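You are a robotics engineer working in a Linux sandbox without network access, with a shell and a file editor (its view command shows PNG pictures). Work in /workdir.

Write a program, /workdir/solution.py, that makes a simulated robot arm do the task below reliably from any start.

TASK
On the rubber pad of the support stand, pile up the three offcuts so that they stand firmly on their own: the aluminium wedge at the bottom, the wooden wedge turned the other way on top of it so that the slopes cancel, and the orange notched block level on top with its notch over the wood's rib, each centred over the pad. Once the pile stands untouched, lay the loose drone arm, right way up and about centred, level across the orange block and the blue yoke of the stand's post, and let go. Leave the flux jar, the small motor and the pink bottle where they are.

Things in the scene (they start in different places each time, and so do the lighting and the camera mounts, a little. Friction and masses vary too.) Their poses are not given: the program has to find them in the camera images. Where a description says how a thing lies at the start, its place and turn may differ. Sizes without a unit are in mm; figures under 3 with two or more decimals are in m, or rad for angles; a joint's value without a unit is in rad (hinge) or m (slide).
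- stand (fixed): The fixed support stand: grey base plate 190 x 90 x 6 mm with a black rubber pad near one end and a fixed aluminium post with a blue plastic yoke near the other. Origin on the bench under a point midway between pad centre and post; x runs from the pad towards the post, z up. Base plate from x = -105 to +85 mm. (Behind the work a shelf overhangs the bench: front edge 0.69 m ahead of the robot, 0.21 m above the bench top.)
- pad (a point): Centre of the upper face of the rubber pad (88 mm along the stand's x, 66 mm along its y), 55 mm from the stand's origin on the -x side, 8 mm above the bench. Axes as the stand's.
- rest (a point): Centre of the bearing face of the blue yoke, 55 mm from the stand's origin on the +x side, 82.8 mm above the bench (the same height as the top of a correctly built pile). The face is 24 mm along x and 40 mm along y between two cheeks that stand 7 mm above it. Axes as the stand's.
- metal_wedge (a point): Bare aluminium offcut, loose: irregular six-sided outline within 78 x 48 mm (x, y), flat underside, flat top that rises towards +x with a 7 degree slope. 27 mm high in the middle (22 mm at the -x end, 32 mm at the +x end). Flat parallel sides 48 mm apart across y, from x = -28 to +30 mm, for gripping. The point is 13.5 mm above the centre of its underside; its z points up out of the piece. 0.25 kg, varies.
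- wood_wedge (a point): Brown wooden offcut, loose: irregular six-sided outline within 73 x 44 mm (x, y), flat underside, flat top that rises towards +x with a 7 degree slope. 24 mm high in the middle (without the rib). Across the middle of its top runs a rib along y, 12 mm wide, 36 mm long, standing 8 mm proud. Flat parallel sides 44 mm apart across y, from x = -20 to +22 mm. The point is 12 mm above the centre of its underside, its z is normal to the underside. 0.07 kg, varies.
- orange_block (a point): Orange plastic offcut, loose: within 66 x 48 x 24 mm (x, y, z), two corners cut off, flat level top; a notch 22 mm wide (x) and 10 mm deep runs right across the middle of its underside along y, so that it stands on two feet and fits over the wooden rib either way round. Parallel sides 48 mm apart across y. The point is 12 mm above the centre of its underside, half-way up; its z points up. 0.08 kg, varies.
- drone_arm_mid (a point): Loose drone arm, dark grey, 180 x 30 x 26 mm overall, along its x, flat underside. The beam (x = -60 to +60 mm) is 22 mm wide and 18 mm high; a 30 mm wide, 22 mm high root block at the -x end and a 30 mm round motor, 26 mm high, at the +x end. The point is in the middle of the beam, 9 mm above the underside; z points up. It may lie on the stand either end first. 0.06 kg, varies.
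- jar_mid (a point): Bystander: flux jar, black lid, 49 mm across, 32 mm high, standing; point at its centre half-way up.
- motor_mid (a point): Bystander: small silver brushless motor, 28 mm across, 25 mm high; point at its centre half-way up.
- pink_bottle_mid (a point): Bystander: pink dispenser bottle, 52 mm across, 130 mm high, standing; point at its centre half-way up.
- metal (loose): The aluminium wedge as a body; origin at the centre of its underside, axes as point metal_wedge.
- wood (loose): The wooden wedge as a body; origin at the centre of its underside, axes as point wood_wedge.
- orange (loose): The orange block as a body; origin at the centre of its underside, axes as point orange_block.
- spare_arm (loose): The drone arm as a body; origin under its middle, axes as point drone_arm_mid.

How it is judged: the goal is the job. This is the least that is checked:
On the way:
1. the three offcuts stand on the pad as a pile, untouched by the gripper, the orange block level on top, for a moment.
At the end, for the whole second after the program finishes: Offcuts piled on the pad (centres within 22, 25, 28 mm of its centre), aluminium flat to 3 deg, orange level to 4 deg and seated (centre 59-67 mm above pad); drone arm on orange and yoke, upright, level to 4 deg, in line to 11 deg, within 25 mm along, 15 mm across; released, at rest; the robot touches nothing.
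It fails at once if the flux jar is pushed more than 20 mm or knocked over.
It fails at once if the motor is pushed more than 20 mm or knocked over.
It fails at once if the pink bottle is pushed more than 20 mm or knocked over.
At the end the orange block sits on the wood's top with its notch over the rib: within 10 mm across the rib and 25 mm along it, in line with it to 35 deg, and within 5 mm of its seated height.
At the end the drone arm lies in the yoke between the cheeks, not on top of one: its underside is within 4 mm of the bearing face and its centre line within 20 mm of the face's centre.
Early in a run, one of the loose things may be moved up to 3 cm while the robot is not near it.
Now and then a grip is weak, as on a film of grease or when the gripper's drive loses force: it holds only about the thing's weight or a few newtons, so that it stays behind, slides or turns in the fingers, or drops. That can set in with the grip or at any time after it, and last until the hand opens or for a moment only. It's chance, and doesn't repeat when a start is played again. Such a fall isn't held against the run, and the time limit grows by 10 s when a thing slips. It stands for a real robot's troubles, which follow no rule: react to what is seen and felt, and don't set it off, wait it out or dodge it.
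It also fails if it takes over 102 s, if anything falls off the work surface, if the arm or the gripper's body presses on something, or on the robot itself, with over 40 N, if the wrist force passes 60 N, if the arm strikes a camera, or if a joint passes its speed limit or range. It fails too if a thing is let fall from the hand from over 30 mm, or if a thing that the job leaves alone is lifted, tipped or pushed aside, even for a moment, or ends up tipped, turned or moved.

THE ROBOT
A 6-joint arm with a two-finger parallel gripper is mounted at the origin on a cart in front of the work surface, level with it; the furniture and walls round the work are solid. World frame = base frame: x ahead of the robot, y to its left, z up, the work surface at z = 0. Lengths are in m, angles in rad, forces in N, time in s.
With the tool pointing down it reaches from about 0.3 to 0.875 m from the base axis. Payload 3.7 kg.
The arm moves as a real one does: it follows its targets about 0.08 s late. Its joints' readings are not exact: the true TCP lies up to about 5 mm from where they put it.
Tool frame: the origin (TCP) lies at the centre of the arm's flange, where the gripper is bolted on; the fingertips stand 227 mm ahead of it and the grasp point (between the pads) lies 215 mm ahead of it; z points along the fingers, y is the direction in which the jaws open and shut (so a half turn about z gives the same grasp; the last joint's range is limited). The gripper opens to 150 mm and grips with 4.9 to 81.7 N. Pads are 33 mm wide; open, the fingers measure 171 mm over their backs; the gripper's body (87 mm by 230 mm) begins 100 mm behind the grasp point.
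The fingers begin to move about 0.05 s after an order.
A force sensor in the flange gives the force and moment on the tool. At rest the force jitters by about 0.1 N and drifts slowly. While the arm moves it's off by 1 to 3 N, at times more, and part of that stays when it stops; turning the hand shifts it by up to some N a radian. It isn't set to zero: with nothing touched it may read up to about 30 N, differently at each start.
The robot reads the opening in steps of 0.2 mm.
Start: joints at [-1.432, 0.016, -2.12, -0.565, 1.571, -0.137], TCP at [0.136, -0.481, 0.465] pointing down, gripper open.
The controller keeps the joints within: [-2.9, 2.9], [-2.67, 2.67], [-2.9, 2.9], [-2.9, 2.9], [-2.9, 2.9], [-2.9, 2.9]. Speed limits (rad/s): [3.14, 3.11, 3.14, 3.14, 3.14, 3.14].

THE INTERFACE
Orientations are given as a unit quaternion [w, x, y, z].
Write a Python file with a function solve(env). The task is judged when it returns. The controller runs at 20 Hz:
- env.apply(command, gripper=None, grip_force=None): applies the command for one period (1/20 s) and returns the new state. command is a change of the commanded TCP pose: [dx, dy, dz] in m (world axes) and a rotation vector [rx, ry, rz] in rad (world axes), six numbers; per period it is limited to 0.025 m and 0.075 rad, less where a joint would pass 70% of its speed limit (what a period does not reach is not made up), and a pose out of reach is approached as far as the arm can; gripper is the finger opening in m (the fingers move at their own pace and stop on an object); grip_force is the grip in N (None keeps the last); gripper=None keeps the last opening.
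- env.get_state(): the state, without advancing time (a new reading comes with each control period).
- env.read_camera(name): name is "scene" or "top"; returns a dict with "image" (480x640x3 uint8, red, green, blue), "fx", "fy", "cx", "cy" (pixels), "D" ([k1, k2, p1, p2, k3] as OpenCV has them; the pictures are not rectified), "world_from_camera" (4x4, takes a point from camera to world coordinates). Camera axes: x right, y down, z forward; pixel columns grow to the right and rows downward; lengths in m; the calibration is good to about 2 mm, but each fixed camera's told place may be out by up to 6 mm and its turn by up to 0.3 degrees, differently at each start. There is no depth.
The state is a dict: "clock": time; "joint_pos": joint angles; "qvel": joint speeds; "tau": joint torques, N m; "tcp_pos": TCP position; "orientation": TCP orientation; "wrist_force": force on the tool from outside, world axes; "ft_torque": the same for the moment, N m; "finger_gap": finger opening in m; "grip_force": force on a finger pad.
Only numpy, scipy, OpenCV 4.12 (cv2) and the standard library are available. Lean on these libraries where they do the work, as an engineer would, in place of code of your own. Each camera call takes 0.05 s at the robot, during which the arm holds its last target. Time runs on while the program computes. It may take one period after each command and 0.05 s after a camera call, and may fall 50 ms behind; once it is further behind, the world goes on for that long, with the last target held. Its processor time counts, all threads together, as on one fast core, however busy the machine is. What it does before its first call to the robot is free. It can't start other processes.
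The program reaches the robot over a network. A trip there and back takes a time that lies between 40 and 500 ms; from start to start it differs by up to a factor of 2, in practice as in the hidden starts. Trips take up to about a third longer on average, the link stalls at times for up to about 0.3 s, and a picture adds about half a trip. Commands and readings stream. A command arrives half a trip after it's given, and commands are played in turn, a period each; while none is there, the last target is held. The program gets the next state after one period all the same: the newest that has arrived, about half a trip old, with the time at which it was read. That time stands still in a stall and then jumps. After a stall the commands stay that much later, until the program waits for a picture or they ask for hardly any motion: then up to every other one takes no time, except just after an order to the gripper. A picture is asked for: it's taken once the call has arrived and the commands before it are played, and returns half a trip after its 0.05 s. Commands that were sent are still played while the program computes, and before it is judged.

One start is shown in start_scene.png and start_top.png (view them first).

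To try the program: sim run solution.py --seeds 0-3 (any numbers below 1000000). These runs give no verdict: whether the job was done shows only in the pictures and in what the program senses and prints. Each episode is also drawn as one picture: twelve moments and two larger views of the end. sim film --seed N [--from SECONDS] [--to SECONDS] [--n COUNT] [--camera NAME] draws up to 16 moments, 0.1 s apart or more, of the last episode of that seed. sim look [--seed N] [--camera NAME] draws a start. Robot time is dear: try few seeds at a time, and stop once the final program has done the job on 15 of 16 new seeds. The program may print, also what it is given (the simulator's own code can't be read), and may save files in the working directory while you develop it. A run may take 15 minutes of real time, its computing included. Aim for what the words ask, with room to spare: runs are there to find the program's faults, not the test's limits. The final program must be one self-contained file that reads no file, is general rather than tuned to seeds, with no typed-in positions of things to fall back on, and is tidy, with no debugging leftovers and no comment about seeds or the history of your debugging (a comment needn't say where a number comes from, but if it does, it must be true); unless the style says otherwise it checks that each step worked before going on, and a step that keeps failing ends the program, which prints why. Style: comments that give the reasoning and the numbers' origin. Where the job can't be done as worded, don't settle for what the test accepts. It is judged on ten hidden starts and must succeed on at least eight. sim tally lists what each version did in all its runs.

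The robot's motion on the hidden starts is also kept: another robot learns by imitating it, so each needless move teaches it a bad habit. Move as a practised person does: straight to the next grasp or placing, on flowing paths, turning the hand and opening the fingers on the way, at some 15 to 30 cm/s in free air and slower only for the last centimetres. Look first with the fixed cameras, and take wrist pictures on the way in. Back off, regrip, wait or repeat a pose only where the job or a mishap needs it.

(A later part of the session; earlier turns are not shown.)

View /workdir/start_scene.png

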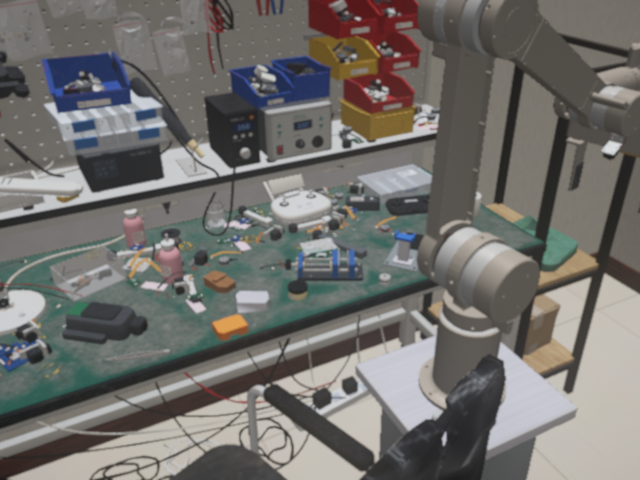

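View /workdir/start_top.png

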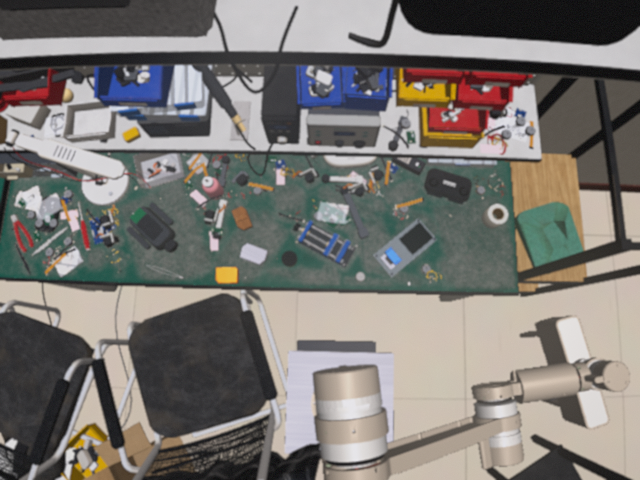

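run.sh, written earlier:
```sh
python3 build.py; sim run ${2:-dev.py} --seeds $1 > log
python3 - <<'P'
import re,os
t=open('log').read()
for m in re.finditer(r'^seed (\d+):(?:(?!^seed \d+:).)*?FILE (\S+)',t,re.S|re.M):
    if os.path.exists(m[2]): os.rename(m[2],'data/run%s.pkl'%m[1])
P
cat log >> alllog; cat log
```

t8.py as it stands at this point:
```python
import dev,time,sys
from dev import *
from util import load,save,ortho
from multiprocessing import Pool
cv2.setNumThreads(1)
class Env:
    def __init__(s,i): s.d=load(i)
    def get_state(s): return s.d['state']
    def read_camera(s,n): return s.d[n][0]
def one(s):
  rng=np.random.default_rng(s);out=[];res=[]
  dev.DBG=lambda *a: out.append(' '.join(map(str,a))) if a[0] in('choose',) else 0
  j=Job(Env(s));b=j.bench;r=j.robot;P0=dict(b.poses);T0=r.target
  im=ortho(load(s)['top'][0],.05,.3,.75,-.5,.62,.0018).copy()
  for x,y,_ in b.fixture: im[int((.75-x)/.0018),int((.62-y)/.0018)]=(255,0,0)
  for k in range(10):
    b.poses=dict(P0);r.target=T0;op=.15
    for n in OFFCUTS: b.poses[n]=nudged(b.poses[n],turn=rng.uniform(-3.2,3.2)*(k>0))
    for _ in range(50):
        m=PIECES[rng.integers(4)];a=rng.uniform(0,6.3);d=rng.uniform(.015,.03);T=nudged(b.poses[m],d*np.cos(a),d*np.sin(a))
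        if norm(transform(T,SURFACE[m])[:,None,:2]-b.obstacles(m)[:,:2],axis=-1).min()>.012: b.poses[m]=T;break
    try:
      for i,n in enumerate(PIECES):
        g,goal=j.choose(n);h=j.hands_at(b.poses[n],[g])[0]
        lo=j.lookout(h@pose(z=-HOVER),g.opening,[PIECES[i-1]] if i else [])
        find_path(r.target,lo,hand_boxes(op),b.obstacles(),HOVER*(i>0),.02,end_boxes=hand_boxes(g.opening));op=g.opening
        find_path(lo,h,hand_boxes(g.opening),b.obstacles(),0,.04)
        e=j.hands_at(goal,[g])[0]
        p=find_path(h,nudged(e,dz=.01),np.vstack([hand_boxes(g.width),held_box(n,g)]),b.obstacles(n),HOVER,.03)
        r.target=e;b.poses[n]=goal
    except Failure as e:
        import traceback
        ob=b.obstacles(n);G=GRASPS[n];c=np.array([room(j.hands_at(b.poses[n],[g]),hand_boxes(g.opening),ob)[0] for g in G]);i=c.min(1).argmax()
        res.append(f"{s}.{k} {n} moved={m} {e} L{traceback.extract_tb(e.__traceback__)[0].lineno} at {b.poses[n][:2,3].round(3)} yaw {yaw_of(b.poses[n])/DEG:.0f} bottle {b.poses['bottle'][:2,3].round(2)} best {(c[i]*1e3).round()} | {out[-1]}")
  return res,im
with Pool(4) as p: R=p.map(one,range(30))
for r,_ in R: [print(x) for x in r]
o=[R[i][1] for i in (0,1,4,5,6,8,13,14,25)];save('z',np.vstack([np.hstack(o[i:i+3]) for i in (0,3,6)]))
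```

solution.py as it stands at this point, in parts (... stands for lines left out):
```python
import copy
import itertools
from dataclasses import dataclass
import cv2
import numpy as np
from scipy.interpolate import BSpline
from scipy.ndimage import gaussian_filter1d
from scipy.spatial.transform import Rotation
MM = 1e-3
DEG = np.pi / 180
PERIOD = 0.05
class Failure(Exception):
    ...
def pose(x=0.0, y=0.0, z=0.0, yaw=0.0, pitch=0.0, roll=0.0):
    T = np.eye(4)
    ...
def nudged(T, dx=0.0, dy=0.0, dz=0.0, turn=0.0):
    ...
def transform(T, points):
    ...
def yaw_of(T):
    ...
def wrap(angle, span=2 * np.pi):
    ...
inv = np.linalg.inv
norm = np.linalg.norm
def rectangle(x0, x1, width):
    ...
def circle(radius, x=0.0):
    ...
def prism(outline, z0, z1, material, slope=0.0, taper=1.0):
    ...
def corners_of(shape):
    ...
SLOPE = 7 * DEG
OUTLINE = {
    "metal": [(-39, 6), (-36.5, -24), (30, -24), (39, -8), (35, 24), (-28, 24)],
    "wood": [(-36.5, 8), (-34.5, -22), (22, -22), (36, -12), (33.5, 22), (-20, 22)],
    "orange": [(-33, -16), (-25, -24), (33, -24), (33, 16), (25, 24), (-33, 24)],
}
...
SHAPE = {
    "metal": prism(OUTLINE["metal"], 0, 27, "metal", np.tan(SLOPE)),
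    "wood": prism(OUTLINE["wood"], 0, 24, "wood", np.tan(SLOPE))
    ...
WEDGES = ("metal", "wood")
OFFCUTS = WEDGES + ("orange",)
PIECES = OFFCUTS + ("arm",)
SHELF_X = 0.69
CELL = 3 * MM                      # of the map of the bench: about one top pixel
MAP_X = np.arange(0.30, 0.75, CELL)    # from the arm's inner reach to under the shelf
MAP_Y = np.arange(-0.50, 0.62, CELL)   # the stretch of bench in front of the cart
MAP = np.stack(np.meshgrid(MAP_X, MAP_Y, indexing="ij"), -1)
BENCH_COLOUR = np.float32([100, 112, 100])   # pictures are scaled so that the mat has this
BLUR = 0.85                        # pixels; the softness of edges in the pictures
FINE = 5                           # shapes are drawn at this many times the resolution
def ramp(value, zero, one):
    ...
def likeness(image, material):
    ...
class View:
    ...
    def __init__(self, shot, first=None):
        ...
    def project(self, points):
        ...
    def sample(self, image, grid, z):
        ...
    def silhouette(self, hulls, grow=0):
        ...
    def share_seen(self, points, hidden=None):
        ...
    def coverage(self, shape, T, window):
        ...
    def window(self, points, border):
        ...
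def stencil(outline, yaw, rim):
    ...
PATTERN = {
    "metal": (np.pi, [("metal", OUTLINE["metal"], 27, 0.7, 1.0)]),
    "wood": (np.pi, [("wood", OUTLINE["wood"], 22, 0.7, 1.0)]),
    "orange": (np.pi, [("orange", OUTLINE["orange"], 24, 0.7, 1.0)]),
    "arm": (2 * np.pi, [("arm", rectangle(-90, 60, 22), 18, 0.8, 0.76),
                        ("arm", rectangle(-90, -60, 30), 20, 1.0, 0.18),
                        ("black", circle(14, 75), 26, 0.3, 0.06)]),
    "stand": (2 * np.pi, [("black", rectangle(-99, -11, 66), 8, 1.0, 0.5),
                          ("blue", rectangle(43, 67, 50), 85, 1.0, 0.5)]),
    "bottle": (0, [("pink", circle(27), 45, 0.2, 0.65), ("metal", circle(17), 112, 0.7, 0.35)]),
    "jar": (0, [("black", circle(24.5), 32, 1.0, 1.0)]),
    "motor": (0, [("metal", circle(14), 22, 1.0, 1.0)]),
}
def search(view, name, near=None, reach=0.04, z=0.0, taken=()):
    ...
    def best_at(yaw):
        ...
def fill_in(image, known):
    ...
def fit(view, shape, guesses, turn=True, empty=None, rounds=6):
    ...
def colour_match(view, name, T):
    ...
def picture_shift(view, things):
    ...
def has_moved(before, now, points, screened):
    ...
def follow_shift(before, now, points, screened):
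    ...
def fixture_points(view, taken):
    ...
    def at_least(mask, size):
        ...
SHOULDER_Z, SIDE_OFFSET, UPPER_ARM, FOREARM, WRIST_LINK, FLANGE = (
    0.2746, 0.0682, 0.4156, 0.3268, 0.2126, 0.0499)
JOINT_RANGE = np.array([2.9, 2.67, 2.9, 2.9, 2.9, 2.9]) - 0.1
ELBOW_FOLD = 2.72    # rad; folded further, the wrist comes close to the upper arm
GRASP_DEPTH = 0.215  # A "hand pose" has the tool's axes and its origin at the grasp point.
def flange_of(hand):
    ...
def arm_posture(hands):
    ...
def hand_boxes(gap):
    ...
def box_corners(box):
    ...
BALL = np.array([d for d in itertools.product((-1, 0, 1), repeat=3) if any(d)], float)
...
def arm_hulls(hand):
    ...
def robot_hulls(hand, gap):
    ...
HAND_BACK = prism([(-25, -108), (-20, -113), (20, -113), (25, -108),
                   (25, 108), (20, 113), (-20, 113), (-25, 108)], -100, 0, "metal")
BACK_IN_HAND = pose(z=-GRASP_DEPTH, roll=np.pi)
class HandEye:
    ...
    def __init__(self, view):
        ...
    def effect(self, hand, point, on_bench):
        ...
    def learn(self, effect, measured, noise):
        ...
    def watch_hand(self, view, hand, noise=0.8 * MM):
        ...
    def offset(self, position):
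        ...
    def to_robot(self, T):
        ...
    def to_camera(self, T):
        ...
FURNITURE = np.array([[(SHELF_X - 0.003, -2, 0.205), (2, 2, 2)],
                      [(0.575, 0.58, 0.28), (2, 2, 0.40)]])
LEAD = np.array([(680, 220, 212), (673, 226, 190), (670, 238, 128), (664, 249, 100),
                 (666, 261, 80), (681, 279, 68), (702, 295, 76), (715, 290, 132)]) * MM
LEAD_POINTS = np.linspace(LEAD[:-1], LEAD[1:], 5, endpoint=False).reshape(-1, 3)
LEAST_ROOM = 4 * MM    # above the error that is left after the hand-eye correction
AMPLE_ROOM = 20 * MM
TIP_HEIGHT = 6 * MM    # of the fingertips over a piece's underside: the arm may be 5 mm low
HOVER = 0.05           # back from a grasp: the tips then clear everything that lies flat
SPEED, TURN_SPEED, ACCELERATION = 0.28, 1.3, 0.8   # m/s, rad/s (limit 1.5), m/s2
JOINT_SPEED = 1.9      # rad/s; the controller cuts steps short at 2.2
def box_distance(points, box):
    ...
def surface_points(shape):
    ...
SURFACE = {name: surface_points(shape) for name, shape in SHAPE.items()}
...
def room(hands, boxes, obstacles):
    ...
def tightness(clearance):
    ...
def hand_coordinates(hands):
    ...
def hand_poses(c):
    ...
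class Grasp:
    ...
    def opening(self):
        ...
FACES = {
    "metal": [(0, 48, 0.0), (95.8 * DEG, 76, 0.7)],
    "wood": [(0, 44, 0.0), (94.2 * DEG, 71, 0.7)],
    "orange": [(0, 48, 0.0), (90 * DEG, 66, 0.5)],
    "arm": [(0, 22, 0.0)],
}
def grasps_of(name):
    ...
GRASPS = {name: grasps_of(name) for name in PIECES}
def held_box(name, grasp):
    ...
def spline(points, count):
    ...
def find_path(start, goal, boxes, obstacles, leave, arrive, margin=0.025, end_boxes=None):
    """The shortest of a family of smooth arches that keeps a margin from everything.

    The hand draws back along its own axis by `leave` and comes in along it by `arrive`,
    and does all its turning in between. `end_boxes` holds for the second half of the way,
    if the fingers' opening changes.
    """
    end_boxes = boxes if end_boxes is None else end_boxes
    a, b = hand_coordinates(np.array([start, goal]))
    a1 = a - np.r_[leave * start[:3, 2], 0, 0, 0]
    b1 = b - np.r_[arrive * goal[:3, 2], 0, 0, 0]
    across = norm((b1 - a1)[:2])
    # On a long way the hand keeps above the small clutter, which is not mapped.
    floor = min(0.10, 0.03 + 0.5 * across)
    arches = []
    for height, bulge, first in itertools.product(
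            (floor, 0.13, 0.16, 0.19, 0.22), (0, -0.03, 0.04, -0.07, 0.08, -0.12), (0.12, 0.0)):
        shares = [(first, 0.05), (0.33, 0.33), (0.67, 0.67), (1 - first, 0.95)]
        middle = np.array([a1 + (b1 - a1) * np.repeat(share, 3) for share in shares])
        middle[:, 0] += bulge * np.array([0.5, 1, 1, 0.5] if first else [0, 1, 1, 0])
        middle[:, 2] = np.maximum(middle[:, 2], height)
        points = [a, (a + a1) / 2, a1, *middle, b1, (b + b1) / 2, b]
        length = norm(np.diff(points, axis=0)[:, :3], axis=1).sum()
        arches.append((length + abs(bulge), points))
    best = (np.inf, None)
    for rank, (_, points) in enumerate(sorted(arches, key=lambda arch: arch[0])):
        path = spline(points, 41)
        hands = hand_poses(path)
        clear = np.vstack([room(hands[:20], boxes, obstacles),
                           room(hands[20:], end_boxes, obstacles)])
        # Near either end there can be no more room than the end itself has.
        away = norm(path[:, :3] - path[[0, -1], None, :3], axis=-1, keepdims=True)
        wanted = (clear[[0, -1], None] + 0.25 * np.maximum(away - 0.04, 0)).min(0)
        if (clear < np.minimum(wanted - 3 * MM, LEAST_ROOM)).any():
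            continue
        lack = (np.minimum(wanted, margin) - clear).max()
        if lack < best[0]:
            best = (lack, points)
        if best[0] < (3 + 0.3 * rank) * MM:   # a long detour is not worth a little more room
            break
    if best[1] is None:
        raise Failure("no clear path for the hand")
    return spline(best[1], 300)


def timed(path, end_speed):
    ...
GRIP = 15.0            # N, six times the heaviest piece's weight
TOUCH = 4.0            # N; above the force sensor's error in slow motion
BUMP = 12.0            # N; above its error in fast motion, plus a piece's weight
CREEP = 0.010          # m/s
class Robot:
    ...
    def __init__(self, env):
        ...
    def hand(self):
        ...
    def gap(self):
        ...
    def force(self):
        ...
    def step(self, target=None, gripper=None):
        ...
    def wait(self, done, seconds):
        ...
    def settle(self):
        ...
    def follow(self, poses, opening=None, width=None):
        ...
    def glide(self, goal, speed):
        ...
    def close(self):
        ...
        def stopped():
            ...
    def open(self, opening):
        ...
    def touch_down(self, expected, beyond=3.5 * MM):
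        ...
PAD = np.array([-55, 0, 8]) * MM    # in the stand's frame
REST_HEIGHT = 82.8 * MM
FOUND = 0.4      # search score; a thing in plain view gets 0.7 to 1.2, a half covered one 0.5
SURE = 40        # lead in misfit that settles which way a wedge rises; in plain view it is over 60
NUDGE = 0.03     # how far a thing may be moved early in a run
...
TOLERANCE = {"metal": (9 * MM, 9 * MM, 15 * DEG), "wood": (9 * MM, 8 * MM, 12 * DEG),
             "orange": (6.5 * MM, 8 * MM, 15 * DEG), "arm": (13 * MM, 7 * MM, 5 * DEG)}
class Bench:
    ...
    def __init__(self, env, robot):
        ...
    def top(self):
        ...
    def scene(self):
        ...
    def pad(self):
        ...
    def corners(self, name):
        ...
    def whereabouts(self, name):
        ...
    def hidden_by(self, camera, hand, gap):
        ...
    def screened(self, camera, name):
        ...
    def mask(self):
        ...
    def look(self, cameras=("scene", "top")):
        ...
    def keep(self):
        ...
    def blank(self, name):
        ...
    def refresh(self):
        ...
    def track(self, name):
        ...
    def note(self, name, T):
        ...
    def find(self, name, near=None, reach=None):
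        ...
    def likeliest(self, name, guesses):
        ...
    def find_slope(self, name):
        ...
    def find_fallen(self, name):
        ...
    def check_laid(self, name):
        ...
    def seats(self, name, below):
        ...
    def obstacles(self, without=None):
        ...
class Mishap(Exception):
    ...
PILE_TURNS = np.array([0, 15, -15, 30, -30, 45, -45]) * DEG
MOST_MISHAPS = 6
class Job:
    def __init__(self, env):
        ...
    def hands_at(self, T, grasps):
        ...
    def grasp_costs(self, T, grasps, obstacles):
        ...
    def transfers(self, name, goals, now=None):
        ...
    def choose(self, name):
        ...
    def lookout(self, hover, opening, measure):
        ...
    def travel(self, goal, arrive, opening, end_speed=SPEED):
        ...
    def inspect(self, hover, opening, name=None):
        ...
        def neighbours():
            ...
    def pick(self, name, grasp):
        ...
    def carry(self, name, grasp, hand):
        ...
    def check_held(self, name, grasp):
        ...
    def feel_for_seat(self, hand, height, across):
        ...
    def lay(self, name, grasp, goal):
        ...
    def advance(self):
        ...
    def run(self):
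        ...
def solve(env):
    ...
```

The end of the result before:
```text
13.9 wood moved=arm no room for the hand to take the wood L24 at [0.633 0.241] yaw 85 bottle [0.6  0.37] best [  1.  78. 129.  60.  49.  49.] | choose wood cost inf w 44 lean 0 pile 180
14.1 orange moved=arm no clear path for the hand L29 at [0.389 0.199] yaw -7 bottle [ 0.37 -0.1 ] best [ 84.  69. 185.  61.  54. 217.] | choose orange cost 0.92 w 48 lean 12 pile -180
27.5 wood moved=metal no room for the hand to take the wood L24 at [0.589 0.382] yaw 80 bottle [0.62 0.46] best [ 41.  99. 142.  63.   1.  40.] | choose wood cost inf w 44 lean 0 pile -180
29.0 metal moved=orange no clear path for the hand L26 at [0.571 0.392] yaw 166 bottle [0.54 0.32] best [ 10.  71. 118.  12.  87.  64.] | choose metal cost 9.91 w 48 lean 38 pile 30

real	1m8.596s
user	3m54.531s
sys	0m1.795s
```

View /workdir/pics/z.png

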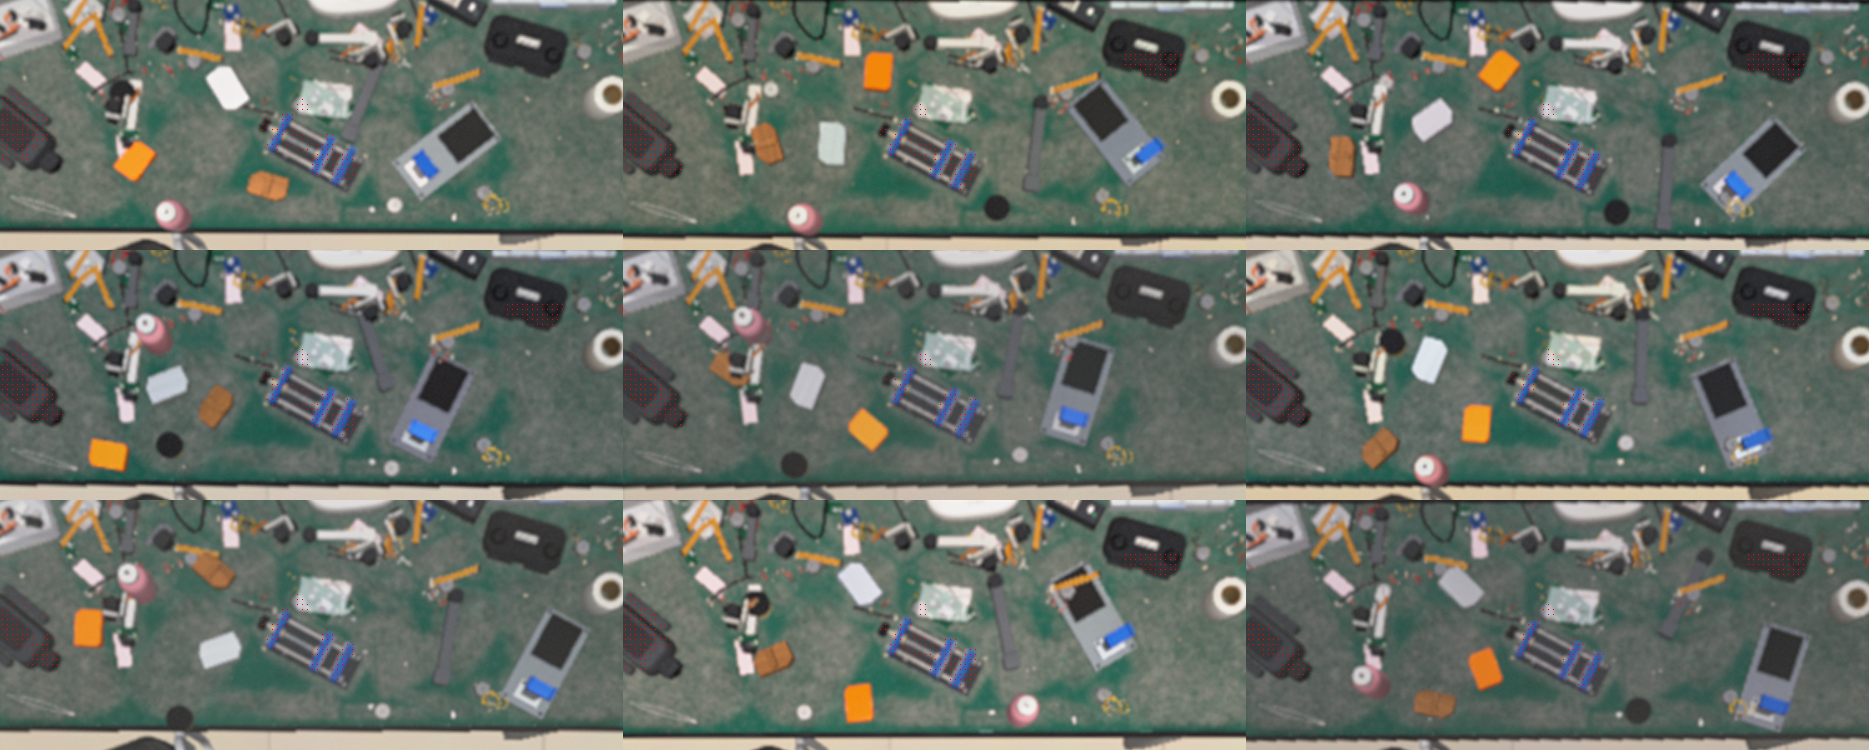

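```bash
cd /workdir; export OMP_NUM_THREADS=1 OPENBLAS_NUM_THREADS=1; python3 - <<'E'
s=open('dev.py').read().replace("            continue\n        lack =","            i,k=np.unravel_index((clear-np.minimum(wanted-3*MM,LEAST_ROOM)).argmin(),clear.shape);WHY.append((int(i),int(k),round(float(clear[i,k]),3),path[i,:3].round(2).tolist()));continue\n        lack =").replace('''        raise Failure("no clear path''','''        print(sorted(WHY[-60:],key=lambda w:-w[2])[:6]);raise Failure("no clear path''')+"\nWHY=[]\n"
open('dev2.py','w').write(s)
open('t9.py','w').write(open('t8.py').read().replace('import dev,','import dev2 as dev,').replace('from dev ','from dev2 ').replace('range(30)','[14,29]').rsplit('o=[R',1)[0])
E
python3 t9.py; for s in 4 8 18; do bash run.sh $s; done
```

```text
[(1, 0, -1.0, [0.39, 0.2, 0.03]), (1, 0, -1.0, [0.39, 0.2, 0.03]), (1, 0, -1.0, [0.39, 0.2, 0.03]), (1, 0, -1.0, [0.39, 0.2, 0.03]), (1, 0, -1.0, [0.39, 0.2, 0.03]), (1, 0, -1.0, [0.39, 0.2, 0.03])]
[(16, 0, -1.0, [0.25, -0.22, 0.2]), (16, 0, -1.0, [0.25, -0.22, 0.2]), (16, 0, -1.0, [0.25, -0.22, 0.2]), (17, 0, -1.0, [0.26, -0.2, 0.2]), (16, 0, -1.0, [0.23, -0.22, 0.2]), (16, 0, -1.0, [0.25, -0.22, 0.2])]
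14.1 orange moved=arm no clear path for the hand L29 at [0.389 0.199] yaw -7 bottle [ 0.37 -0.1 ] best [ 84.  69. 185.  61.  54. 217.] | choose orange cost 0.92 w 48 lean 12 pile -180
29.0 metal moved=orange no clear path for the hand L26 at [0.571 0.392] yaw 166 bottle [0.54 0.32] best [ 10.  71. 118.  12.  87.  64.] | choose metal cost 9.91 w 48 lean 38 pile 30
seed 4: ran (45.69 s, 2.81 s of it while the program computed)
  peaks : {'wrist_N': 14.67, 'joint_speed': 0.61}
     12.9 touch metal 0.6
     13.3 choose wood cost 1.35 w 71 lean 0 pile -0
     17.5 laid metal 0.98 37 [-0.3 -1.3] -0.4
     17.5 choose wood cost 1.19 w 71 lean 0 pile -0
     23.9 touch wood 0.9
     24.2 choose orange cost 3.00 w 48 lean 38 pile -0
     27.8 laid wood 1.02 87 [-1.2  1. ] 2.3
     27.8 choose orange cost 2.64 w 48 lean 38 pile 2
     33.8 touch orange 1.1
     34.3 MOVED arm [True]
     34.3 lookout [-0.1  -0.12  0.05]
     36.4 found arm 1.01 [ 0.432  -0.1404  0.    ] -4.5
     36.4 laid orange 0.99 83 [1.5 0.8] 0.1
     42.2 touch arm 0.6
     42.6 lookout [ 0.   -0.08  0.  ]
     44.1 laid arm 0.67 141 [ 1.5 -0. ] -0.2
    Done: the pile stands and the drone arm lies across it and the yoke.
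seed 4 drawn, picture: /workdir/pics/film_53_4.png
1 run
seed 8: ran (10.71 s, 1.57 s of it while the program computed)
  peaks : {'wrist_N': 7.27, 'joint_speed': 0.34}
      0.0 found bottle 0.62 [0.353  0.2881 0.    ] 0.0
      6.3 MOVED metal [True, None]
      6.3 follow 4.8 1
      6.3 tracked metal [0.5774 0.2996]
      6.3 choose metal cost 6.70 w 76 lean 38 pile -180
      9.1 path rank 59 lack inf
    Stopped: no clear path for the hand.
seed 8 drawn, picture: /workdir/pics/film_54_8.png
1 run
seed 18: ran (45.83 s, 2.33 s of it while the program computed)
  peaks : {'wrist_N': 12.26, 'joint_speed': 0.45}
      0.0 slope wood [45. 81.] 59
      6.8 MOVED arm [True, True]
      6.8 found arm 0.95 [ 0.5908 -0.0785  0.    ] -4.5
     13.7 touch metal 0.4
     14.1 choose wood cost 1.75 w 71 lean 0 pile -0
     17.8 laid metal 0.96 58 [-1.3 -0.7] 0.5
     17.8 slope wood [12. 46.] 59
     17.8 choose wood cost 1.69 w 71 lean 0 pile 1
     23.8 touch wood 0.5
     28.2 laid wood 1.02 88 [-1.3  2.4] 2.5
     34.6 touch orange 0.6
     37.2 laid orange 0.98 71 [0.1 0.8] -0.2
     42.1 touch arm 0.8
     42.6 lookout [ 0.   -0.08  0.  ]
     44.2 laid arm 0.70 125 [4.9 0.1] -0.2
    Done: the pile stands and the drone arm lies across it and the yoke.
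seed 18 drawn, picture: /workdir/pics/film_55_18.png
1 run
```

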